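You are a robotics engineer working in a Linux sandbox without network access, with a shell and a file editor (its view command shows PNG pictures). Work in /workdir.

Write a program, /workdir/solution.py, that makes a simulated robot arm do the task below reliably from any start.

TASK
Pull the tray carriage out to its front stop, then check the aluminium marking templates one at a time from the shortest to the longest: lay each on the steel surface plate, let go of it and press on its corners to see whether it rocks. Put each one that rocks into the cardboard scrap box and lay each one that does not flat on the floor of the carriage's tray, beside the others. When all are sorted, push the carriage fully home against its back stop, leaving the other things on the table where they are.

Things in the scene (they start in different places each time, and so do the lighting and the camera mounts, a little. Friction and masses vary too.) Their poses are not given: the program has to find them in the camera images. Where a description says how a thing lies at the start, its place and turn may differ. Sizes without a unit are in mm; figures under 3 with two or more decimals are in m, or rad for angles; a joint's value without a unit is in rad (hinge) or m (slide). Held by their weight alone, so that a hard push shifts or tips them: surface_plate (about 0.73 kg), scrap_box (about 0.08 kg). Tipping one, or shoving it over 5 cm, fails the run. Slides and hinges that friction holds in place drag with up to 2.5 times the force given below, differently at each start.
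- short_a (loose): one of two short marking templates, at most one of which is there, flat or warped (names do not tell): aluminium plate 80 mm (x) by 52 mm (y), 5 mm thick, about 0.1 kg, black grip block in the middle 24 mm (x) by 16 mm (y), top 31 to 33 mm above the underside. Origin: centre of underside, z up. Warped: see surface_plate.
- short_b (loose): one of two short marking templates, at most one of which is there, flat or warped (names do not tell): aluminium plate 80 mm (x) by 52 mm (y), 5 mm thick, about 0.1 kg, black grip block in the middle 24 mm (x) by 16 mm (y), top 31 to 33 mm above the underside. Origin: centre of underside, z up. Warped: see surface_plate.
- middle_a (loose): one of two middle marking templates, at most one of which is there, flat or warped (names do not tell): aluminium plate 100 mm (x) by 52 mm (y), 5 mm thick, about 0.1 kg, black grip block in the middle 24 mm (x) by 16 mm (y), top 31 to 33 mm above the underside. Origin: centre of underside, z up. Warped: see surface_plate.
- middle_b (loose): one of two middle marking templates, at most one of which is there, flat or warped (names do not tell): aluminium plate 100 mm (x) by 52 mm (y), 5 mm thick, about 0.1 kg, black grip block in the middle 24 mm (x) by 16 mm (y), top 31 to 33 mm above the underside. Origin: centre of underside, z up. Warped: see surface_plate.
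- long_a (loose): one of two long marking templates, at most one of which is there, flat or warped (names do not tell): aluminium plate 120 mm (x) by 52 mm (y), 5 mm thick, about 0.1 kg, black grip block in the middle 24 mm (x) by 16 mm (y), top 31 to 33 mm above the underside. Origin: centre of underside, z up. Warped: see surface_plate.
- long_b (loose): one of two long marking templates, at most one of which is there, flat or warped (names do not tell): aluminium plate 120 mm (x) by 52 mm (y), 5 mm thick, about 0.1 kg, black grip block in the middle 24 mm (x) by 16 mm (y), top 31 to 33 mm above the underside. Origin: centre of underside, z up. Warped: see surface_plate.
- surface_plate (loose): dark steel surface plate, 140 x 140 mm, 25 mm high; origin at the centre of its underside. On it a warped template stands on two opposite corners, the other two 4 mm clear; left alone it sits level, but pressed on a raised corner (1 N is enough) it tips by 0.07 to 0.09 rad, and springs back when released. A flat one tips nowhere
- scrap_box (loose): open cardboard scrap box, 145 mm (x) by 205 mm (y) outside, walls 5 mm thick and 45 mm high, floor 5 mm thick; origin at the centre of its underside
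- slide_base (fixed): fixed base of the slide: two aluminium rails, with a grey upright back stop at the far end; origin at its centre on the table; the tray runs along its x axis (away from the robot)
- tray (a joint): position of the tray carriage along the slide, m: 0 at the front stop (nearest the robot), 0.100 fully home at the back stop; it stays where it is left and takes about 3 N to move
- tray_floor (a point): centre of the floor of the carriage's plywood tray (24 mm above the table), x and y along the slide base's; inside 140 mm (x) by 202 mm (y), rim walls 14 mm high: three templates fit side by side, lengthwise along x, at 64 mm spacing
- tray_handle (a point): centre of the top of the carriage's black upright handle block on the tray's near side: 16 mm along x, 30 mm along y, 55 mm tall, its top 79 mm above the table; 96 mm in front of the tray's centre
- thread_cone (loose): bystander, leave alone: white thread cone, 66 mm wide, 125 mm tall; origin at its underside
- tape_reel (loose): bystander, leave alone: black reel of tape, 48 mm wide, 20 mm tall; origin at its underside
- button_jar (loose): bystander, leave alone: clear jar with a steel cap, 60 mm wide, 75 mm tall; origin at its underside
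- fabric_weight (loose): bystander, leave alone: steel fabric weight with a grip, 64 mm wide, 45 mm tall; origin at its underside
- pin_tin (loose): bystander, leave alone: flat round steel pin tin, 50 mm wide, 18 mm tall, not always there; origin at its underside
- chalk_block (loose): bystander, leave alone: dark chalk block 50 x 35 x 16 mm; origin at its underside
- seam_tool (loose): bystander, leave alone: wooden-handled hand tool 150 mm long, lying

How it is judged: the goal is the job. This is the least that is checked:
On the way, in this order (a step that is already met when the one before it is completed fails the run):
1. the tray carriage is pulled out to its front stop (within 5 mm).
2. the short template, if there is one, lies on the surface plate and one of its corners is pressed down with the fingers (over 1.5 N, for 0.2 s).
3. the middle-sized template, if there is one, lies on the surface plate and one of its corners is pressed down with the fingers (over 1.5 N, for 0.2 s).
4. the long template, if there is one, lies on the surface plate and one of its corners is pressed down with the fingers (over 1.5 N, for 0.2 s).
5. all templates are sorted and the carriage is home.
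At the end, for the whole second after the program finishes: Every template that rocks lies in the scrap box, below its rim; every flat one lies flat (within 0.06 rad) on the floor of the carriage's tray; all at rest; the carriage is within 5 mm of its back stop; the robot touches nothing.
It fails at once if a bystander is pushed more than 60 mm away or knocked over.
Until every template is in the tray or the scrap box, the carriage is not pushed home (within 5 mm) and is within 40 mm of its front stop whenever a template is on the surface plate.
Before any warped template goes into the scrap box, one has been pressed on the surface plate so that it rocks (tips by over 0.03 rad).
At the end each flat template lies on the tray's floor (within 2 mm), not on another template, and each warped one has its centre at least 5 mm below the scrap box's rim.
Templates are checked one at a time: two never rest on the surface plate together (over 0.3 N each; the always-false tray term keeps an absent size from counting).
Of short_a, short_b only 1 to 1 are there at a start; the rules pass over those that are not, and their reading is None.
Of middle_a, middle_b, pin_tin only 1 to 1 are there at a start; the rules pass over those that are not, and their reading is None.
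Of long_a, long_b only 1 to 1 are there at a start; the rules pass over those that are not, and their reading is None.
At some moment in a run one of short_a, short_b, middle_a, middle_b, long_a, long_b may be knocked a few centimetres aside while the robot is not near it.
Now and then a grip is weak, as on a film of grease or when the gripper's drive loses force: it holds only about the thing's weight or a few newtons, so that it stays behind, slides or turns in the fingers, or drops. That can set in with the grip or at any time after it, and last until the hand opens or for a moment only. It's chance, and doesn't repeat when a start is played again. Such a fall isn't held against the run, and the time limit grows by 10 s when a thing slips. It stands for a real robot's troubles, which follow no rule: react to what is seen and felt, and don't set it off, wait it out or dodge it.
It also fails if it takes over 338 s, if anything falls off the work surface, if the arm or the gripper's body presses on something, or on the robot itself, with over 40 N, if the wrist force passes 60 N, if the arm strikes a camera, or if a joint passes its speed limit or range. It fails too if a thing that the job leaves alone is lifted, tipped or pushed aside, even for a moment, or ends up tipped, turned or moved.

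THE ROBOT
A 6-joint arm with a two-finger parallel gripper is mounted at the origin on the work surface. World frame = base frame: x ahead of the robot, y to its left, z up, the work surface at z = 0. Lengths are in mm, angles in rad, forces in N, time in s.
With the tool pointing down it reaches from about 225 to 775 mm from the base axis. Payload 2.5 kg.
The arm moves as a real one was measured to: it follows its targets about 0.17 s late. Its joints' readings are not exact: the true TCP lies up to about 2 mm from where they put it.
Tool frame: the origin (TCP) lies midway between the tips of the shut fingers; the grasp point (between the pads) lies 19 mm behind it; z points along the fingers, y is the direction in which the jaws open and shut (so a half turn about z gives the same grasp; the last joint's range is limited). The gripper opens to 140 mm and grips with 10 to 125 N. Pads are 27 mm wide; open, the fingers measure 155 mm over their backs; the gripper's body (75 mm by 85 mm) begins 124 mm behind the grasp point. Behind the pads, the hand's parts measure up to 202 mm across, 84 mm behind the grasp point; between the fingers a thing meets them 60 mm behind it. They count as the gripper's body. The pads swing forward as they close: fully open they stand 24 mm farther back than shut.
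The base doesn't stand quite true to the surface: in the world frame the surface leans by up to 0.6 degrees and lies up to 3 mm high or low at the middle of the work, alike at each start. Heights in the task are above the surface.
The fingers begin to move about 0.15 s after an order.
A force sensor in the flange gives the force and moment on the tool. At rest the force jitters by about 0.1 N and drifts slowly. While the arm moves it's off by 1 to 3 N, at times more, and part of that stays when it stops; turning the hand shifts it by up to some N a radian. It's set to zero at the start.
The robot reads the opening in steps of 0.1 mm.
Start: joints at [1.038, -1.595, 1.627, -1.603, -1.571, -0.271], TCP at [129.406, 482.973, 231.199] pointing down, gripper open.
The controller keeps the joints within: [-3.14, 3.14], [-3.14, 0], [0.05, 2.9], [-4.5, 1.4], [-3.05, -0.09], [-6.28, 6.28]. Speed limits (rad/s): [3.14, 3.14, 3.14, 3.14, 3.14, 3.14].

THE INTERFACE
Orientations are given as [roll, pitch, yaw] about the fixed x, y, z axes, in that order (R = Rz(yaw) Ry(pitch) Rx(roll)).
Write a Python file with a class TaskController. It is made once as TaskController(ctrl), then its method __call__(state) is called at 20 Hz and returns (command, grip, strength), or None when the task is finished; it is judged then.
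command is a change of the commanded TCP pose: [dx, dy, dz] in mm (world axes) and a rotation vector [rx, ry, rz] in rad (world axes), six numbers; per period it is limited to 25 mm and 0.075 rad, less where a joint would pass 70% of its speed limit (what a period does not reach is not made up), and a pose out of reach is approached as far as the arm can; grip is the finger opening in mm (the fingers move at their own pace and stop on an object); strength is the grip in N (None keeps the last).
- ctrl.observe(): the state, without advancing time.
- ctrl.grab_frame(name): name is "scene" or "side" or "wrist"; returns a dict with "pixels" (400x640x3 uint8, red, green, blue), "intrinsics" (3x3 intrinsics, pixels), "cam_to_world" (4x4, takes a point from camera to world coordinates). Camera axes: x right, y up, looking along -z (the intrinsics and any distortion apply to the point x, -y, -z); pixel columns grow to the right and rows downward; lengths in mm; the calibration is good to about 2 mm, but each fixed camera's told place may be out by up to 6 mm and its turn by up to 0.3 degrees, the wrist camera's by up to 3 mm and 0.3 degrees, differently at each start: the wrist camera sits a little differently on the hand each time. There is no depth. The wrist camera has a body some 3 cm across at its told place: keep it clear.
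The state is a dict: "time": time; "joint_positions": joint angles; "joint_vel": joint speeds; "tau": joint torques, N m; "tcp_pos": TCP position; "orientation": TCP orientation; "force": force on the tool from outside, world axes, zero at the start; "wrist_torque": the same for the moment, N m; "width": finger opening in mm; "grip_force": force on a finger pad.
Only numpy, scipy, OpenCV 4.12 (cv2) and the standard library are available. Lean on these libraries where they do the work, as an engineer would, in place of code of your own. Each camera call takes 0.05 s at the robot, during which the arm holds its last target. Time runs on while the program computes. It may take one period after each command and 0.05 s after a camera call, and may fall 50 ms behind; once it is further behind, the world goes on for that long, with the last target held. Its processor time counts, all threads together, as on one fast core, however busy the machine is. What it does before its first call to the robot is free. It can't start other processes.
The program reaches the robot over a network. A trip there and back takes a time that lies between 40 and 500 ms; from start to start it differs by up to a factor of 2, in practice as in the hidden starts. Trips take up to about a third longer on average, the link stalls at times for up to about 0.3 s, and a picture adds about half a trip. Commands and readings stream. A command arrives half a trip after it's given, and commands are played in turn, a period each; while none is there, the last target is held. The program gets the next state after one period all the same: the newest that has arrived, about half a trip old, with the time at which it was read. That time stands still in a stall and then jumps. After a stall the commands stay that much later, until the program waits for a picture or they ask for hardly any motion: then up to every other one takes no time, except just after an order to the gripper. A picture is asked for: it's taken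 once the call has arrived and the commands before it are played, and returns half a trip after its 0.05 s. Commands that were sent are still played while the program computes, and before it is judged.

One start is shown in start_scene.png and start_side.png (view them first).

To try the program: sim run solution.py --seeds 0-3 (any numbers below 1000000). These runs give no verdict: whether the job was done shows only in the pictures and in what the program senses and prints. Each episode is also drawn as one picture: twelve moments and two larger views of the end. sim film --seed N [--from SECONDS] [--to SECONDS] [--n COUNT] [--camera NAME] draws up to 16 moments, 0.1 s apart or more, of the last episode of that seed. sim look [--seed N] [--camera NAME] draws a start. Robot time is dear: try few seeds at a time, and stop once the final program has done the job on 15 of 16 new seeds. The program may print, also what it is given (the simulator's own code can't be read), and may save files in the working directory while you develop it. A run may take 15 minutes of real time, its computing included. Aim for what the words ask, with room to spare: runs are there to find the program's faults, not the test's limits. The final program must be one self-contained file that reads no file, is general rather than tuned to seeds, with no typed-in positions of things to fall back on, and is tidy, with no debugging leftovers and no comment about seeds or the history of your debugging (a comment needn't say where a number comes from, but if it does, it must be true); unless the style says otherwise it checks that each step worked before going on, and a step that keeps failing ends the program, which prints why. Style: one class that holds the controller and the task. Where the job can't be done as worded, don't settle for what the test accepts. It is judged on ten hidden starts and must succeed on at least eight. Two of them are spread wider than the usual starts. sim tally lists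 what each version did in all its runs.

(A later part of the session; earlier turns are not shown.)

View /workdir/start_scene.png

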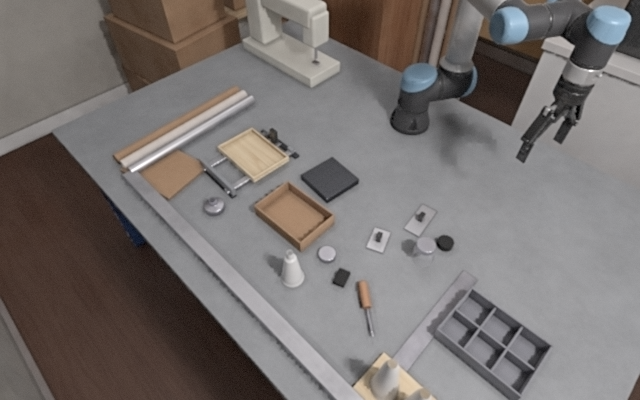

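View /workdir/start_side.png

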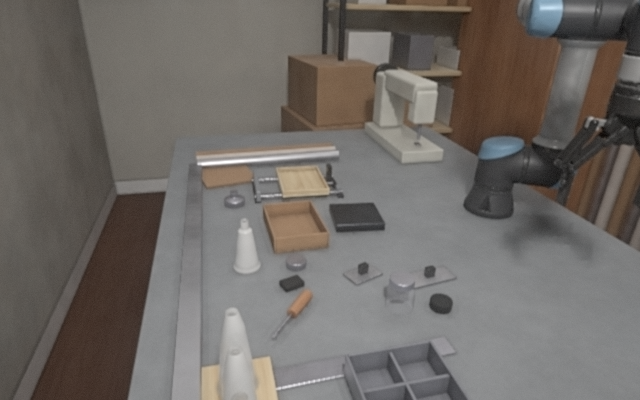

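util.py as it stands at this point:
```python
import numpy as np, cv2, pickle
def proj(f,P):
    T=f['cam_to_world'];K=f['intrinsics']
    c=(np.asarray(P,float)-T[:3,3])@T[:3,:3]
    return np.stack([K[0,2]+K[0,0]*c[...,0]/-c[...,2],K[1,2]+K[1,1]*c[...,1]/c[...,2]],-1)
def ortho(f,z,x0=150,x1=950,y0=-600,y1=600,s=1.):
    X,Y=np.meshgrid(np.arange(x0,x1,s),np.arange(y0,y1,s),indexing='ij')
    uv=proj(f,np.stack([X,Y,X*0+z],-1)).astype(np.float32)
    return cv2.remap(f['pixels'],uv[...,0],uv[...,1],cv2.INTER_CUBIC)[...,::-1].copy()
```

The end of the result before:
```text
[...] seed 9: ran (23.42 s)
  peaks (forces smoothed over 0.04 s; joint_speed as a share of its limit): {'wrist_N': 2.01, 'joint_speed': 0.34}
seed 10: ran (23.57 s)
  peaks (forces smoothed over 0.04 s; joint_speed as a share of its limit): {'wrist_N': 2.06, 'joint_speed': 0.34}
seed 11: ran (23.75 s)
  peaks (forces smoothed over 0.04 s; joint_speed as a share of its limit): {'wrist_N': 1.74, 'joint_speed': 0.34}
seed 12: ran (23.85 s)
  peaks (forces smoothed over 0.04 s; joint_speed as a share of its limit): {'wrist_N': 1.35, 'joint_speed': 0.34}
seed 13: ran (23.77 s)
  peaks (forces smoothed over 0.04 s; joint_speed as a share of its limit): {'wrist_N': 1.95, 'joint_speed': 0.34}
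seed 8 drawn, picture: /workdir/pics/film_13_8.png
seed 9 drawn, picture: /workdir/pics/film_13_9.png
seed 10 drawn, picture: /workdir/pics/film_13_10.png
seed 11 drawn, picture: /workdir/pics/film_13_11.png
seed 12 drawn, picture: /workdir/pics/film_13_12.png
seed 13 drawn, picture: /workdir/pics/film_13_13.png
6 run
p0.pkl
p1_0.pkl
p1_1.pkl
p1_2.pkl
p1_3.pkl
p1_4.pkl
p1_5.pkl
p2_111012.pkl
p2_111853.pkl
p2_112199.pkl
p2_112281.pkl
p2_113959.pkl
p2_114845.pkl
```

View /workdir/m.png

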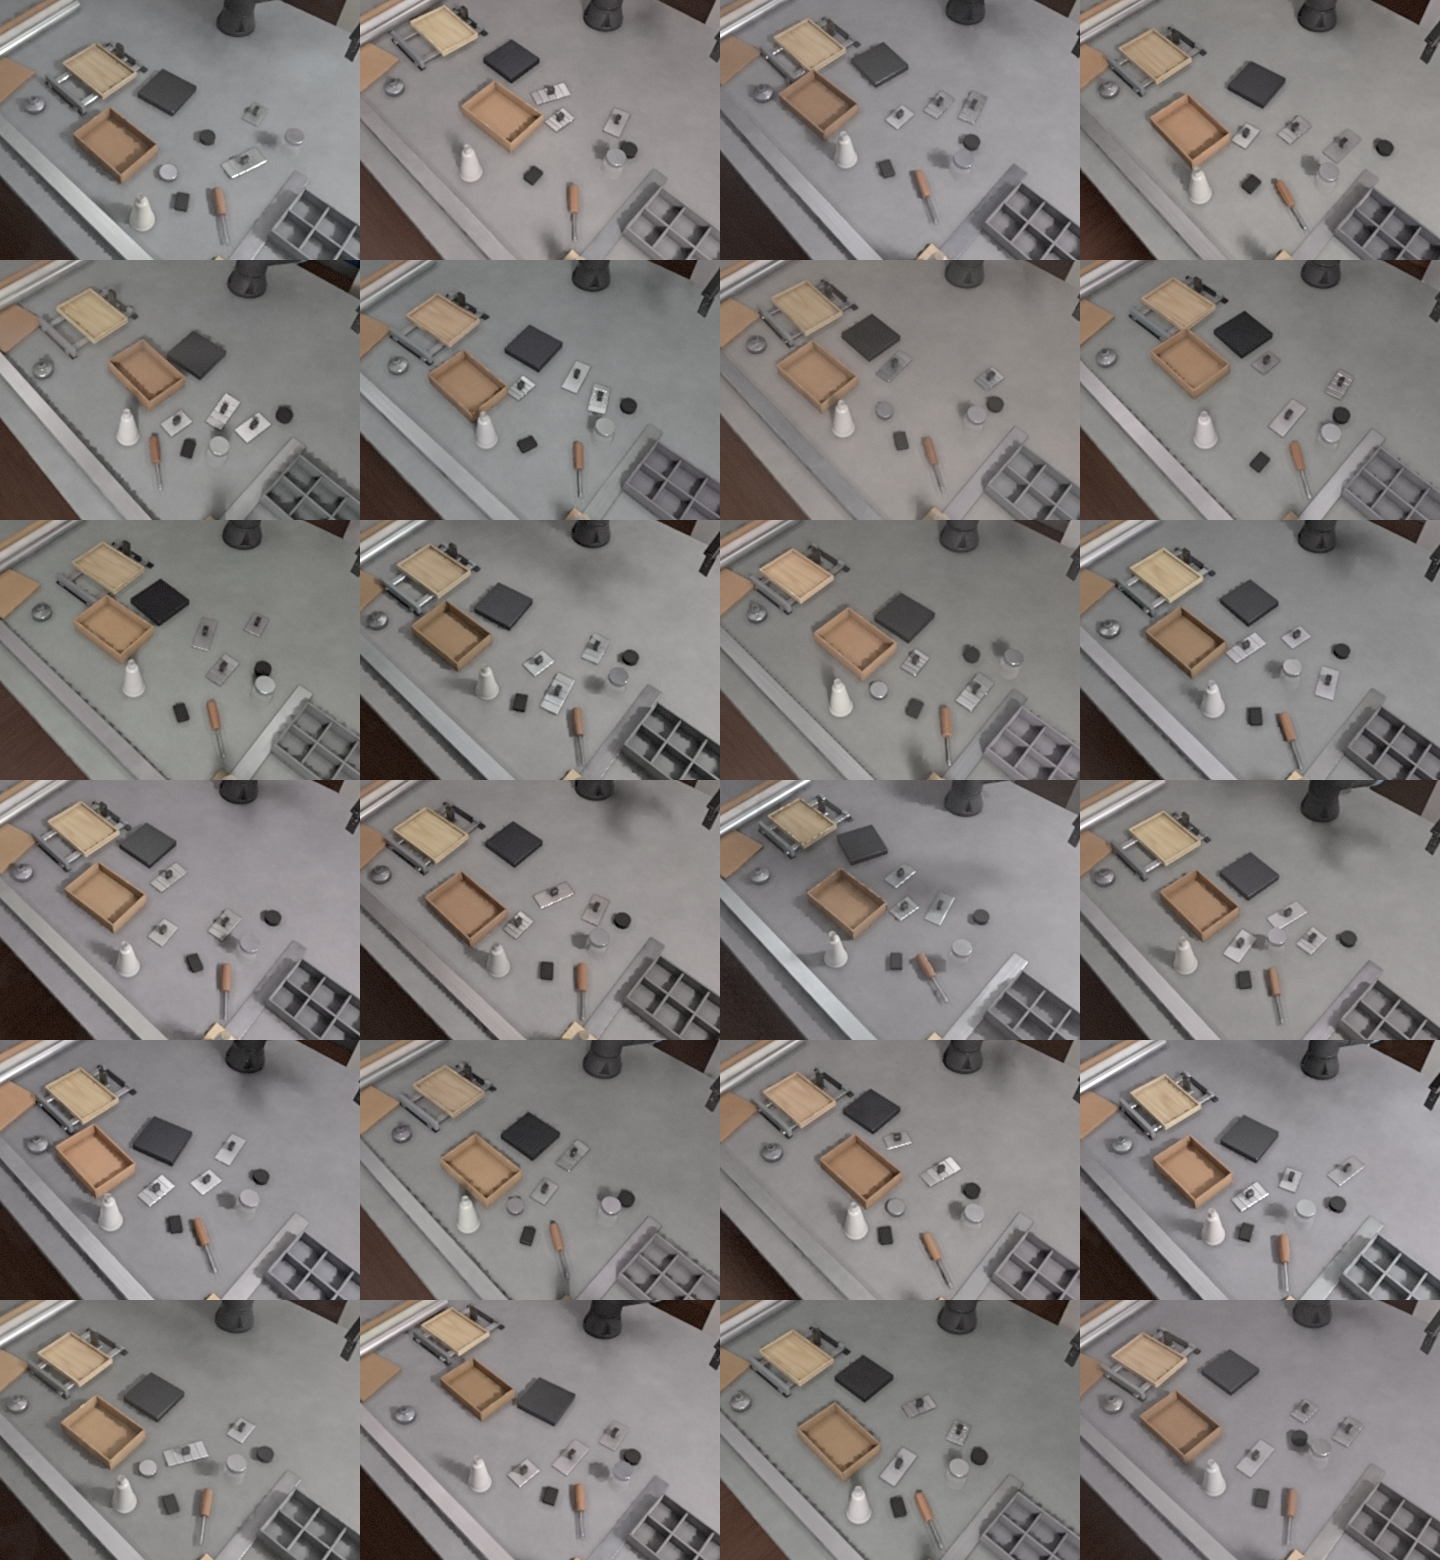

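```bash
cd /workdir; cat > vis.py <<'E'
from util import *
import glob,time
cv2.setNumThreads(1)
HAND=np.array([(0,345),(190,232),(255,205),(385,205),(450,232),(640,345),(640,400),(0,400)])
free=np.ones((400,640),np.uint8); cv2.fillPoly(free,[HAND],0); free[:3]=0; free[:,:3]=0; free[:,-3:]=0
def field(frames,z,area,s):
    x0,x1,y0,y1=area
    nx,ny=int((x1-x0)/s),int((y1-y0)/s)
    F=np.zeros((nx,ny,2),np.float32);W=np.zeros((nx,ny),np.float32);C=np.zeros((nx,ny,3),np.float32)
    for f in frames:
        T=f['cam_to_world'];K=f['intrinsics']
        P=K@np.diag([1,-1,-1])@np.linalg.inv(T)[:3]
        H=P@np.array([[0,s,x0],[s,0,y0],[0,0,z],[0,0,1]])
        im=cv2.warpPerspective(f['pixels'],H,(ny,nx),flags=cv2.INTER_LINEAR|cv2.WARP_INVERSE_MAP).astype(np.float32)
        m=cv2.warpPerspective(free,H,(ny,nx),flags=cv2.INTER_NEAREST|cv2.WARP_INVERSE_MAP).astype(np.float32)
        gx=cv2.Sobel(im,-1,0,1,scale=1/8);gy=cv2.Sobel(im,-1,1,0,scale=1/8)
        one=np.ones((1,3),np.float32)/3
        a=cv2.transform(gx*gx,one);b=cv2.transform(gy*gy,one);c=cv2.transform(gx*gy,one)
        k=m/(a+b+3.0**2)
        F[...,0]+=(a-b)*k;F[...,1]+=2*c*k;W+=m;C+=im*m[...,None]
    W=np.maximum(W,1)
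    return F/W[...,None],C/W[...,None]
if __name__=='__main__':
    fs=sorted(glob.glob('data/p2_*'))
    out=[]
    for fn in fs:
        fr,_=pickle.load(open(fn,'rb'))
        t=time.time();F,C=field(fr[1:7],5,(250,850,-520,600),1.5);print(time.time()-t)
        hsv=np.dstack([(np.arctan2(F[...,1],F[...,0])%(2*np.pi))/2/np.pi*180,C[...,0]*0+120,np.hypot(F[...,0],F[...,1])*255]).astype(np.uint8)
        out.append(np.hstack([C[...,::-1].astype(np.uint8),cv2.cvtColor(hsv,cv2.COLOR_HSV2BGR)]))
    cv2.imwrite('m.png',np.vstack(out[:4]))
    ims=[f['pixels'][...,::-1].copy() for f in fr[1:]]
    for i in ims: cv2.polylines(i,[HAND],1,(0,255,0))
    cv2.imwrite('m2.png',np.vstack([np.hstack(ims[i:i+3]) for i in (0,3,6)]))
E
python3 vis.py
```

View /workdir/m.png

View /workdir/m2.png

```text
0.21839475631713867
0.18329405784606934
0.19285106658935547
0.16352438926696777
0.1540086269378662
0.1406421661376953
```

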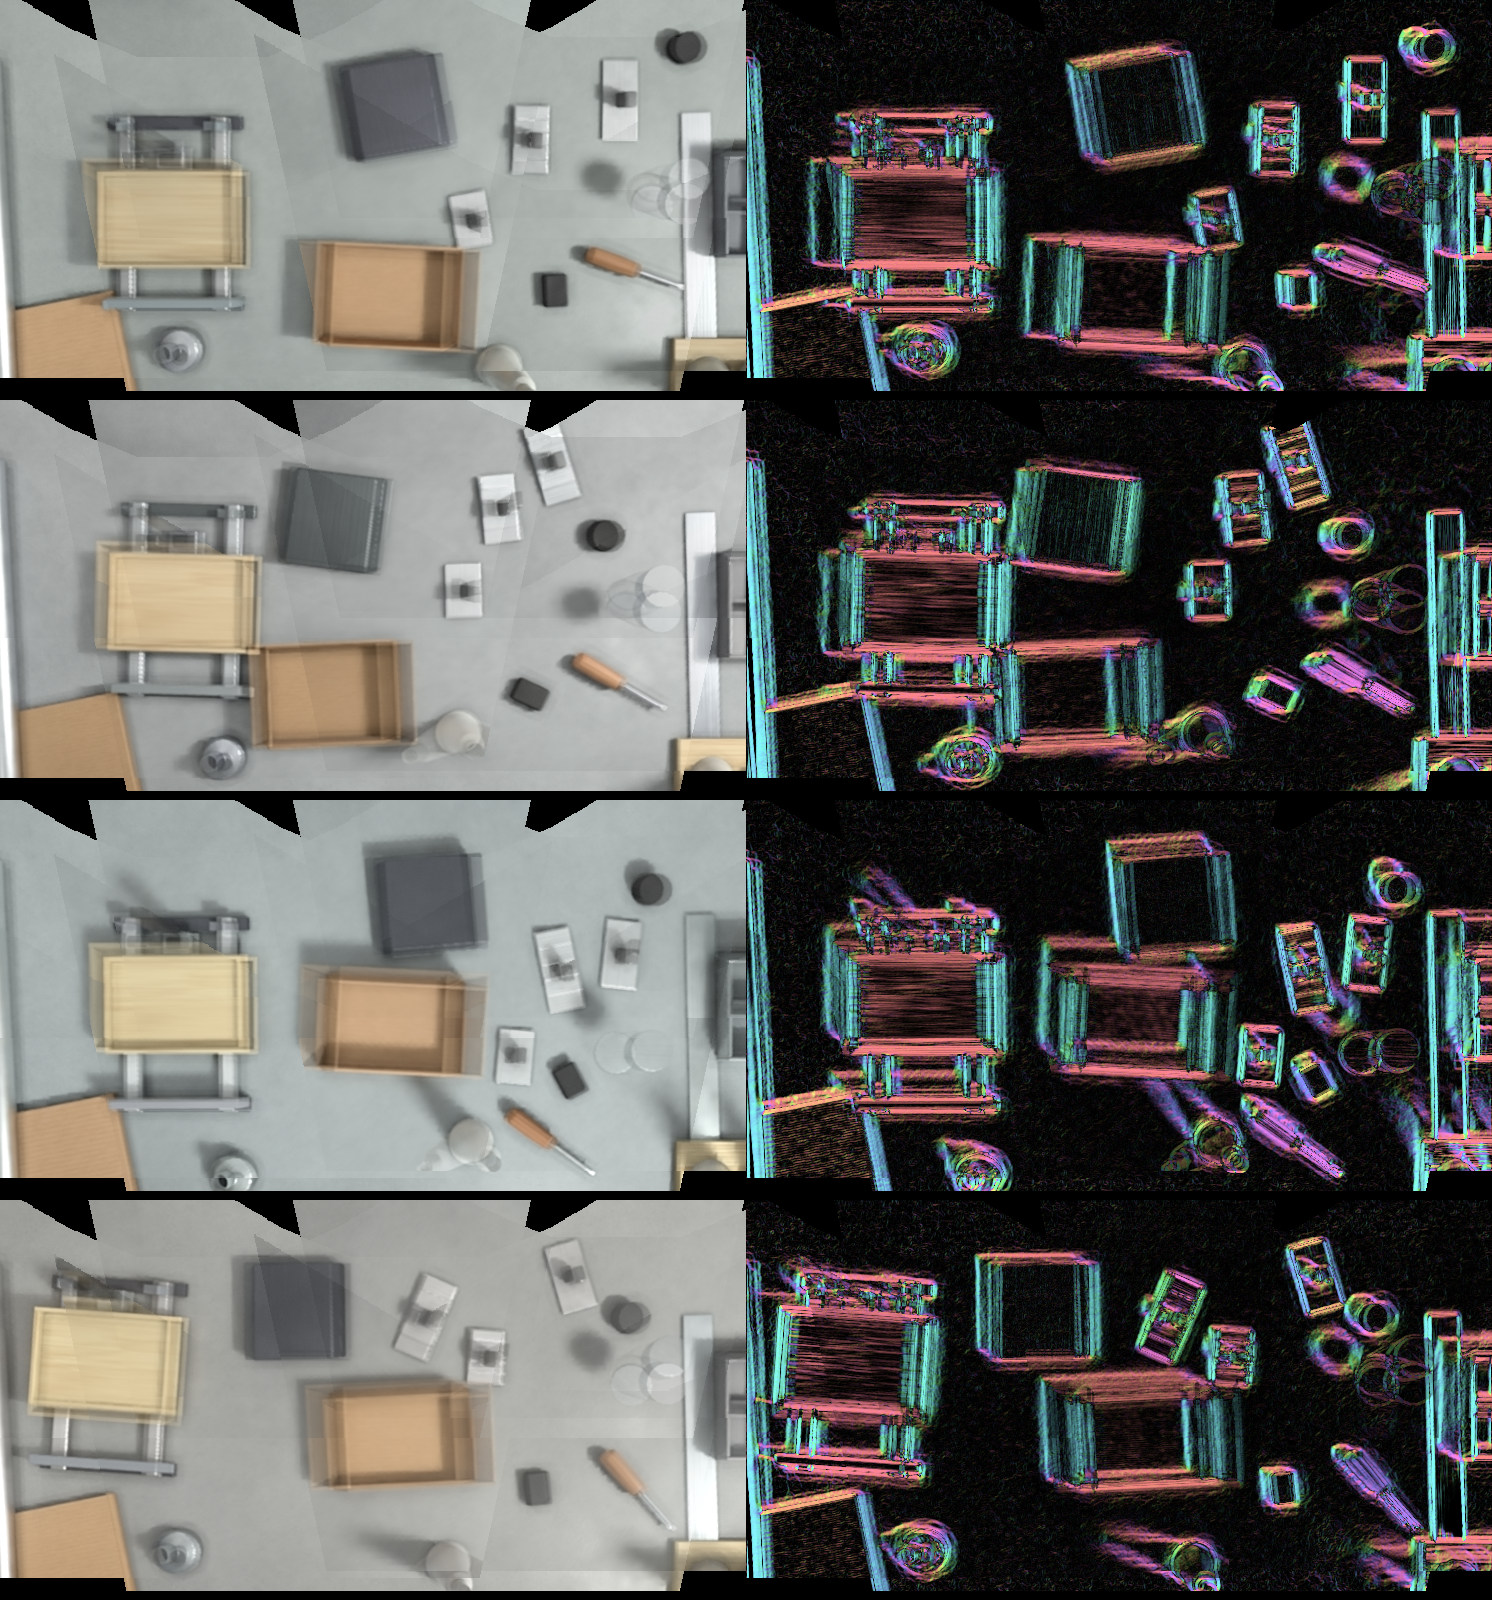

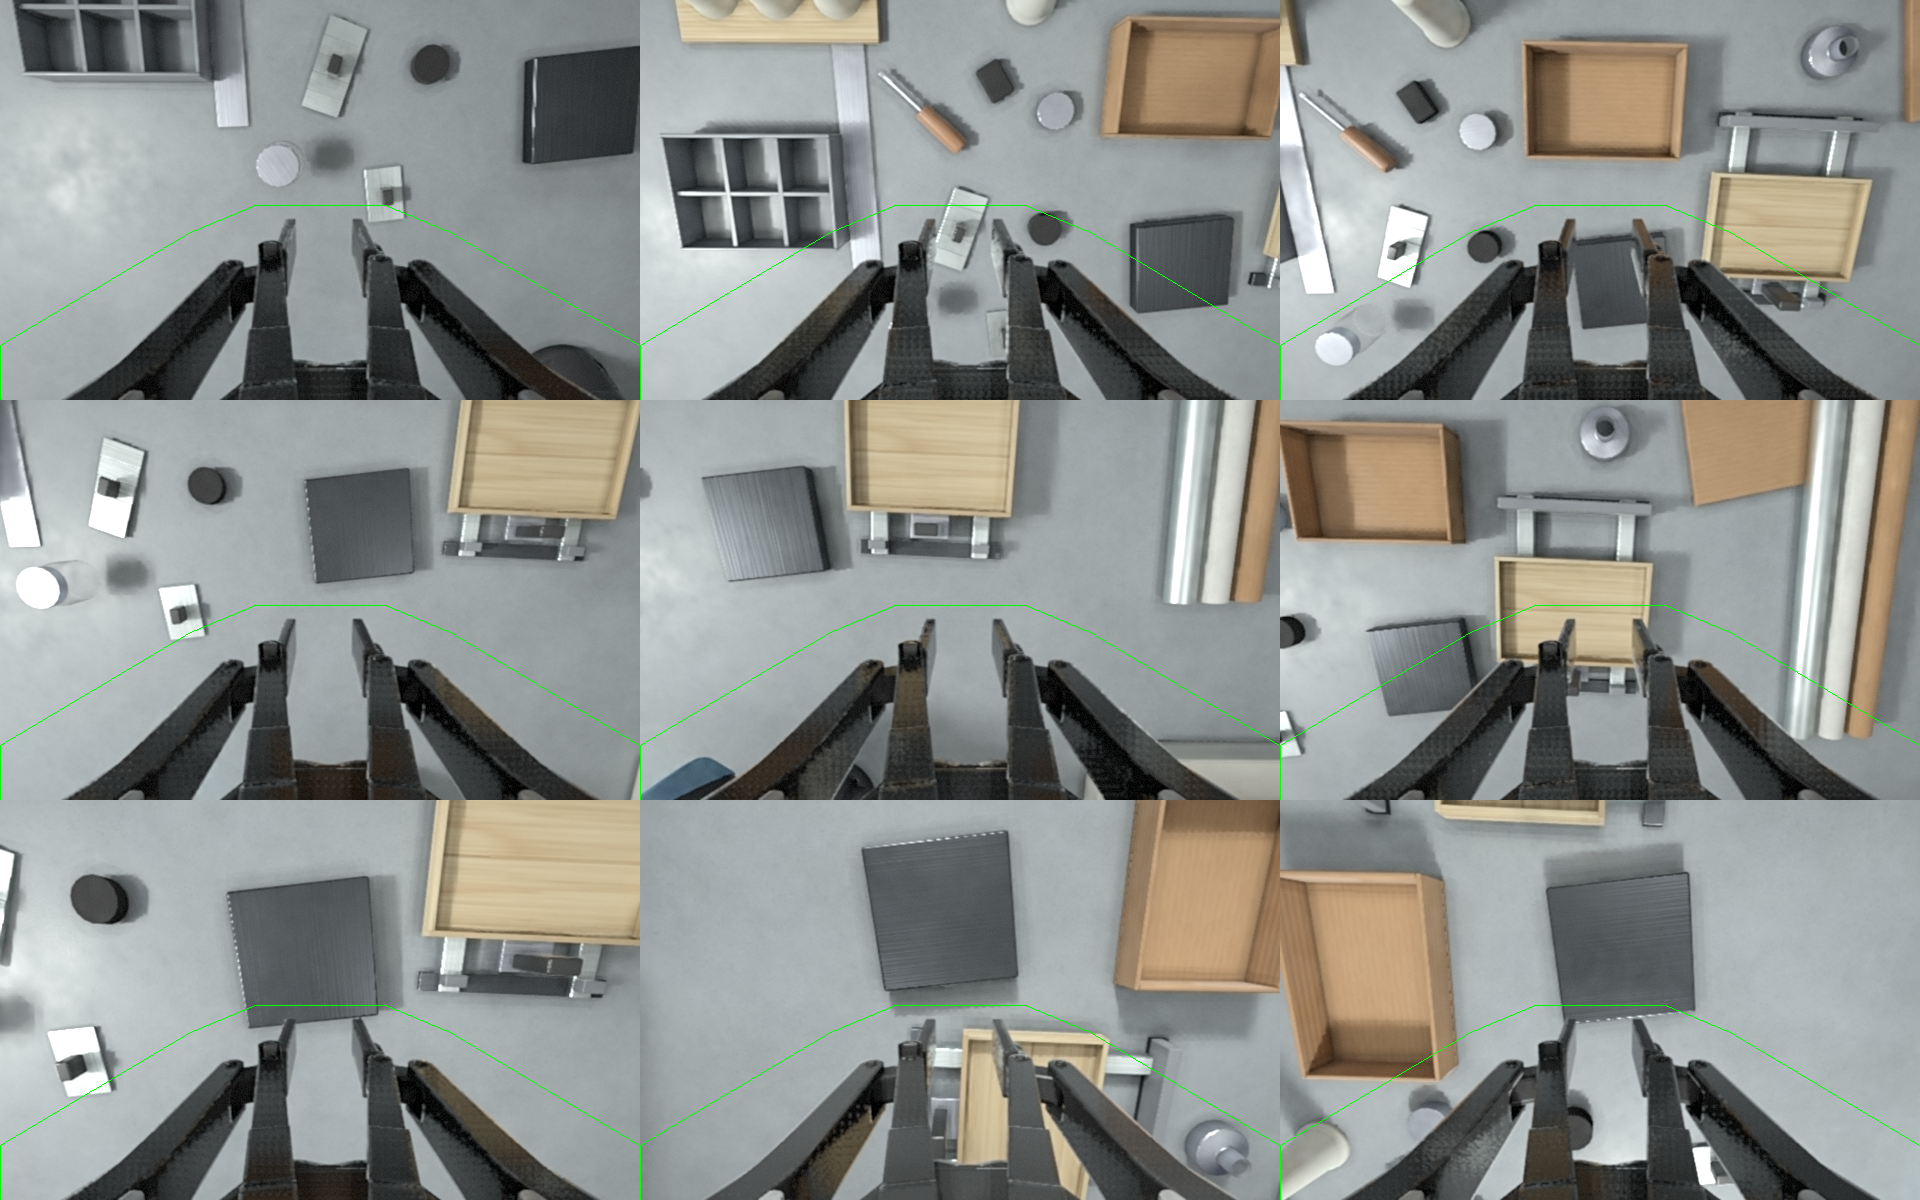

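```bash
cd /workdir; cat > vis2.py <<'E'
from vis import *
from scipy.spatial.transform import Rotation as Rot
from scipy.optimize import least_squares
np.set_printoptions(precision=2,suppress=True,linewidth=200)
def chan(f,kind):
    im=f['pixels'].astype(np.float32)
    return im[...,0]-im[...,2] if kind=='warm' else im.mean(2)
def outline(L,W,seg=12):
    P=[];D=[]
    for s in (1,-1):
        n=int(L/seg); 
        for t in (np.arange(n)+.5)/n*(L-6)-(L-6)/2: P.append((t,s*W/2,0));D.append((1,0,0))
        n=int(W/seg)
        for t in (np.arange(n)+.5)/n*(W-6)-(W-6)/2: P.append((s*L/2,t,0));D.append((0,1,0))
    return np.array(P),np.array(D,float)
def place(p,P): return Rot.from_euler('xyz',p[3:6]).apply(P)+p[:3]
def cor(f,m):
    T=np.eye(4);T[:3,:3]=Rot.from_rotvec(m[3:]).as_matrix();T[:3,3]=m[:3]
    return dict(f,cam_to_world=f['cam_to_world']@T)
def edges(f,img,p,P,D,r):
    uv=proj(f,place(p,P));t=proj(f,place(p,P+D*5))-uv
    n=t[:,::-1]*[1,-1]/np.linalg.norm(t,axis=1,keepdims=True)
    o=np.arange(-r-1,r+1.01,.25);a=np.linspace(-1,1,7)
    q=(uv[:,None,None]+o[None,:,None,None]*n[:,None,None]+a[None,None,:,None]*t[:,None,None]).astype(np.float32)
    q2=q.reshape(len(P),-1,2)
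    v=cv2.remap(img,q2[...,0],q2[...,1],cv2.INTER_CUBIC).reshape(q.shape[:3]).mean(2)
    ok=cv2.remap(free,q2[...,0],q2[...,1],cv2.INTER_NEAREST).min(1)>0
    g=abs(v[:,4:]-v[:,:-4]);o=o[2:-2]
    k=(g*np.exp(-.5*(o/r)**2)).argmax(1)
    ok&=(g[np.arange(len(k)),k]>3)&(abs(o[k])<r)
    return ok,(uv+o[k,None]*n),n
if __name__=='__main__':
  for fn in sorted(glob.glob('data/p2_*')):
    fr,_=pickle.load(open(fn,'rb'))
    for f in fr[1:4]:
        T=np.eye(4);T[:3,:3]=Rot.from_euler('xyz',f['st']['orientation']).as_matrix();T[:3,3]=f['st']['tcp_pos']
        M=np.linalg.inv(T)@f['cam_to_world'];print(M[:3,3],Rot.from_matrix(M[:3,:3]).as_rotvec(degrees=True),end=' | ')
    print()
E
python3 vis2.py
cat > vis3.py <<'E'
from vis2 import *
def disc(img,r0,r1,s):
    R=int(r1/s); y,x=np.mgrid[-R:R+1,-R:R+1]*s; d=np.hypot(x,y); k=((d>=r0)&(d<=r1)).astype(np.float32)
    return cv2.filter2D(img,-1,k/k.sum(),borderType=cv2.BORDER_REPLICATE)
def search(F,s,sizes,yaws):
    h,w=F.shape[:2];n=int(np.hypot(h,w))
    best=np.zeros((len(sizes),h,w),np.float32);arg=best.copy()
    for a in yaws:
        M=cv2.getRotationMatrix2D((w/2,h/2),-np.degrees(a),1);M[:,2]+=(n/2-w/2,n/2-h/2)
        E=cv2.warpAffine(F[...,0]*np.float32(np.cos(2*a))+F[...,1]*np.float32(np.sin(2*a)),M,(n,n))
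        for i,(L,W) in enumerate(sizes):
            l,ww=int(round(L/2/s)),int(round(W/2/s))
            e=cv2.blur(E,(2*ww-1,1));sd=-cv2.blur(E,(1,2*l-1))
            four=np.maximum([np.roll(e,l,0),np.roll(e,-l,0),np.roll(sd,ww,1),np.roll(sd,-ww,1)],0)
            sc=cv2.warpAffine(four.prod(0)**.25,M,(w,h),flags=cv2.INTER_LINEAR|cv2.WARP_INVERSE_MAP)
            m=sc>best[i];best[i][m]=sc[m];arg[i][m]=a
    return best,arg
def peaks(S,A,area,s,n,r):
    S=S.copy();out=[]
    for _ in range(n):
        i,j=np.unravel_index(S.argmax(),S.shape);out.append((area[0]+i*s,area[2]+j*s,A[i,j],S[i,j]));cv2.circle(S,(int(j),int(i)),int(r/s),0,-1)
    return np.array(out)
if __name__=='__main__':
  area=(230,850,-520,600)
  for fn in sorted(glob.glob('data/p2_*')):
    fr,_=pickle.load(open(fn,'rb'));print(fn)
    for name,z,size in (('plate',25,(140,140)),('tray',38,(150,212)),('box',45,(143,203))):
        t=time.time();F,C=field(fr[1:7],z+2,area,3);S,A=search(F,3,[size],np.radians(np.arange(-45,45,2.5)))
        pk=peaks(S[0],A[0],area,3,3,60)
        g=C.mean(2)
        for p in pk:
            i,j=int((p[0]-area[0])/3),int((p[1]-area[2])/3);c=C[i-12:i+12,j-12:j+12].mean((0,1))
            print('  ',name,p,c.round(),'%.2f'%(time.time()-t))
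    t=time.time();F,C=field(fr[1:7],7,area,2);S,A=search(F,2,[(80,52),(100,52),(120,52)],np.radians(np.arange(-90,90,4)))
    g=C.mean(2);cue=1-disc(g,0,8,2)/np.maximum(disc(g,17,23,2),1)
    pk=peaks(S.max(0)*np.clip(cue/.15,0,1),A[0],area,2,6,40)
    for p in pk:
        i,j=int((p[0]-area[0])/2),int((p[1]-area[2])/2);print('   T',p,S[:,i,j],A[:,i,j],'%.2f'%cue[i,j],C[i+10,j].round(),'%.2f'%(time.time()-t))
E
sed -i 's/3.0\*\*2/6.0**2/' vis.py; python3 vis3.py
```

```text
[  72.01   -4.8  -223.9 ] [120.57 120.57  13.35] | [  71.86   -4.8  -223.89] [120.57 120.58  13.35] | [  72.02   -4.82 -223.91] [120.57 120.57  13.35] | 
[  71.99   -4.82 -223.89] [120.58 120.56  13.35] | [  72.     -4.79 -223.9 ] [120.57 120.57  13.35] | [  72.     -5.08 -223.91] [120.56 120.58  13.35] | 
[  72.01   -4.81 -223.89] [120.58 120.56  13.35] | [  71.99   -4.8  -223.9 ] [120.57 120.57  13.35] | [  72.02   -4.82 -223.9 ] [120.57 120.57  13.35] | 
[  72.01   -4.8  -223.91] [120.58 120.57  13.35] | [  71.99   -4.79 -223.9 ] [120.57 120.57  13.35] | [  72.02   -4.81 -223.91] [120.57 120.57  13.35] | 
[  72.02   -4.79 -223.91] [120.57 120.57  13.35] | [  71.98   -4.79 -223.89] [120.57 120.57  13.35] | [  72.02   -4.82 -223.92] [120.57 120.57  13.35] | 
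[  72.02   -4.8  -223.91] [120.57 120.57  13.35] | [  71.98   -4.8  -223.9 ] [120.57 120.57  13.35] | [  72.02   -4.82 -223.9 ] [120.57 120.57  13.35] | 
data/p2_111012.pkl
   plate [410.    71.     0.17   0.58] [ 93.  96. 101.] 0.34
   plate [689.    29.     0.     0.38] [195. 160. 123.] 0.34
   plate [674.   -91.    -0.22   0.28] [137. 142. 139.] 0.34
   tray [ 575.   -256.      0.      0.81] [199. 182. 146.] 0.35
   tray [689.    65.    -0.09   0.55] [192. 158. 122.] 0.36
   tray [407.    62.     0.17   0.3 ] [ 92.  94. 100.] 0.36
   box [ 575.   -253.      0.      0.76] [199. 182. 146.] 0.32
   box [689.    62.    -0.04   0.74] [191. 157. 121.] 0.32
   box [410.    56.     0.17   0.31] [ 92.  94. 100.] 0.32
   T [458.   276.     0.8    0.67] [0.03 0.67 0.18] [ 0.8  -0.03 -0.17] 0.50 [174. 178. 177.] 2.58
   T [400.   408.     0.8    0.64] [0.03 0.01 0.64] [ 0.8   0.8  -0.03] 0.62 [208. 212. 210.] 2.58
   T [578.   184.     0.17   0.57] [0.57 0.18 0.01] [0.17 0.38 0.66] 0.59 [198. 199. 198.] 2.58
   T [ 472.   -262.      0.66    0.51] [0.02 0.25 0.51] [ 0.66 -1.57 -1.57] 0.26 [122. 117. 107.] 2.58
   T [ 472.   -210.     -1.5     0.26] [0.26 0.   0.  ] [-1.5  0.   0. ] 0.23 [117. 115. 102.] 2.58
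   T [508.   358.     0.73   0.25] [0.01 0.2  0.25] [0.73 1.22 1.22] 0.16 [135. 141. 137.] 2.58
data/p2_111853.pkl
   plate [431.   -19.    -0.13   0.63] [94. 99. 98.] 0.33
   plate [689.   -55.     0.04   0.41] [186. 153. 117.] 0.33
   plate [ 476.   -226.     -0.09    0.21] [157. 149. 131.] 0.33
   tray [ 554.   -241.     -0.04    0.81] [214. 192. 153.] 0.31
   tray [689.   -25.     0.04   0.6 ] [184. 151. 116.] 0.31
   tray [ 620.   -241.      0.      0.35] [182. 168. 143.] 0.31
   box [689.   -25.     0.04   0.73] [184. 152. 116.] 0.28
   box [ 554.   -244.      0.      0.71] [214. 191. 153.] 0.28
   box [431.   -31.    -0.13   0.34] [ 98. 103. 103.] 0.28
   T [412.   228.     1.15   0.72] [0.05 0.72 0.15] [1.15 0.1  0.31] 0.56 [212. 215. 215.] 2.80
   T [536.   174.     0.03   0.63] [0.63 0.16 0.02] [ 0.03 -0.03 -0.31] 0.57 [209. 212. 211.] 2.80
   T [ 452.   -242.      0.73    0.59] [0.03 0.   0.59] [ 0.73  1.08 -1.57] 0.27 [134. 126. 112.] 2.80
   T [354.   310.    -1.43   0.58] [0.09 0.58 0.08] [-1.43  0.31  0.17] 0.19 [219. 224. 223.] 2.80
   T [ 654.   -160.      1.5     0.33] [0.33 0.02 0.  ] [ 1.5   1.5  -0.66] 0.15 [48. 50. 50.] 2.81
   T [678.   282.    -0.66   0.27] [0.27 0.18 0.03] [-0.66 -0.87 -1.01] 0.18 [80. 81. 78.] 2.81
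data/p2_112199.pkl
   plate [407.   119.     0.09   0.6 ] [86. 90. 94.] 0.33
   plate [587.    53.     0.     0.27] [203. 169. 133.] 0.33
   plate [476.   443.    -0.22   0.19] [170. 178. 177.] 0.33
   tray [ 554.   -247.      0.      0.84] [221. 204. 162.] 0.33
   tray [587.    71.    -0.04   0.59] [204. 169. 134.] 0.33
   tray [ 623.   -247.      0.      0.33] [185. 177. 152.] 0.33
   box [ 554.   -244.      0.      0.83] [221. 204. 162.] 0.33
   box [587.    68.    -0.04   0.82] [204. 170. 134.] 0.33
   box [ 620.   -247.      0.      0.29] [189. 180. 152.] 0.33
   T [634.   252.    -0.1    0.73] [0.73 0.18 0.09] [-0.1   0.1  -0.17] 0.41 [196. 202. 200.] 2.71
   T [480.   410.     0.73   0.72] [0.01 0.72 0.2 ] [ 0.73 -0.1  -0.03] 0.48 [185. 191. 190.] 2.71
   T [504.   318.     0.17   0.71] [0.34 0.   0.71] [0.17 0.   0.17] 0.42 [196. 202. 200.] 2.71
   T [ 688.   -248.      0.      0.38] [0.   0.   0.38] [ 0.    0.   -1.57] 0.23 [169. 174. 178.] 2.71
   T [ 448.   -250.      0.      0.35] [0.   0.   0.35] [ 0.    0.   -1.57] 0.15 [132. 128. 113.] 2.71
   T [376.   444.     0.59   0.31] [0.31 0.08 0.01] [0.59 0.52 0.03] 0.16 [70. 70. 70.] 2.71
data/p2_112281.pkl
   plate [416.   -73.     0.     0.56] [81. 83. 86.] 0.30
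   plate [608.    56.     0.04   0.41] [206. 171. 133.] 0.30
   plate [ 569.   -337.     -0.04    0.35] [184. 174. 149.] 0.30
   tray [ 494.   -349.     -0.04    0.81] [219. 200. 158.] 0.29
   tray [602.    80.     0.04   0.58] [205. 171. 134.] 0.30
   tray [413.  -73.    0.    0.4] [82. 84. 88.] 0.30
   box [ 491.   -349.     -0.04    0.77] [219. 200. 158.] 0.29
   box [605.    80.     0.04   0.77] [203. 170. 132.] 0.29
   box [413.   -61.     0.     0.36] [83. 85. 88.] 0.29
   T [364.   334.     0.     0.67] [0.   0.67 0.11] [0.   0.31 0.24] 0.40 [184. 183. 180.] 2.81
   T [426.   118.    -0.38   0.63] [0.18 0.01 0.63] [-0.38  0.59 -0.38] 0.39 [183. 182. 179.] 2.81
   T [484.   208.    -0.03   0.58] [0.58 0.15 0.06] [-0.03  0.1   0.03] 0.41 [201. 200. 197.] 2.81
   T [430.   440.    -1.15   0.3 ] [0.   0.06 0.3 ] [-1.15 -1.5   1.29] 0.21 [167. 168. 164.] 2.81
   T [ 596.   -452.      1.43    0.28] [0.28 0.07 0.  ] [1.43 1.5  0.  ] 0.17 [126. 126. 122.] 2.81
   T [ 388.   -344.      0.      0.26] [0.   0.   0.27] [0.  0.  1.5] 0.14 [135. 129. 115.] 2.81
data/p2_113959.pkl
   plate [425.    74.     0.09   0.59] [100. 102. 108.] 0.31
   plate [683.    11.    -0.09   0.31] [199. 165. 128.] 0.31
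   plate [530.   -82.     0.17   0.21] [170. 175. 173.] 0.31
   tray [ 551.   -241.      0.04    0.81] [212. 184. 150.] 0.33
   tray [680.    26.    -0.04   0.61] [199. 165. 128.] 0.33
   tray [425.    74.     0.13   0.31] [100. 102. 108.] 0.33
   box [ 548.   -238.      0.04    0.79] [212. 184. 150.] 0.33
   box [683.    26.    -0.04   0.75] [199. 164. 127.] 0.33
   box [425.    68.     0.09   0.33] [ 99. 102. 107.] 0.33
   T [446.   348.    -0.38   0.72] [0.03 0.72 0.33] [-0.38  0.45  0.45] 0.46 [212. 218. 217.] 2.79
   T [574.   148.     0.03   0.67] [0.67 0.17 0.01] [ 0.03 -0.03  0.94] 0.45 [186. 191. 190.] 2.79
   T [424.   246.     1.15   0.65] [0.02 0.01 0.65] [1.15 1.15 0.24] 0.45 [181. 188. 187.] 2.79
   T [ 444.   -250.      0.      0.27] [0.   0.   0.27] [ 0.   -1.29  1.5 ] 0.22 [137. 128. 115.] 2.79
   T [422.   448.    -1.57   0.26] [0.04 0.2  0.26] [-1.57  1.22  1.15] 0.25 [167. 173. 172.] 2.79
   T [504.   376.     0.59   0.23] [0.07 0.23 0.  ] [0.59 0.45 0.  ] 0.20 [120. 124. 123.] 2.79
data/p2_114845.pkl
   plate [446.    47.     0.09   0.62] [86. 91. 94.] 0.30
   plate [707.    56.     0.     0.38] [180. 148. 113.] 0.30
   plate [ 608.   -169.     -0.04    0.32] [164. 156. 136.] 0.30
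   tray [ 539.   -181.     -0.04    0.8 ] [199. 182. 148.] 0.34
   tray [713.   80.    0.    0.6] [177. 146. 112.] 0.34
   tray [455.    38.     0.13   0.38] [84. 89. 91.] 0.34
   box [710.    77.     0.     0.76] [176. 145. 111.] 0.35
   box [ 542.   -178.     -0.04    0.75] [198. 182. 148.] 0.35
   box [452.    32.     0.13   0.37] [84. 89. 92.] 0.35
   T [498.   386.    -0.38   0.73] [0.14 0.   0.73] [-0.38  0.   -0.31] 0.60 [215. 221. 219.] 2.85
   T [324.   310.     0.1    0.52] [0.52 0.08 0.02] [ 0.1  -0.1   0.45] 0.53 [213. 223. 221.] 2.85
   T [700.   350.    -1.01   0.34] [0.22 0.36 0.09] [-1.01 -1.01 -1.15] 0.14 [71. 72. 71.] 2.85
   T [502.   248.    -1.57   0.3 ] [0.3  0.05 0.01] [-1.57 -1.22 -0.73] 0.21 [50. 52. 52.] 2.85
   T [376.   396.    -1.57   0.28] [0.28 0.02 0.  ] [-1.57 -1.5   0.  ] 0.19 [114. 119. 120.] 2.85
   T [ 440.   -178.      0.      0.28] [0.   0.02 0.28] [0.   1.5  1.36] 0.15 [142. 146. 148.] 2.85
```

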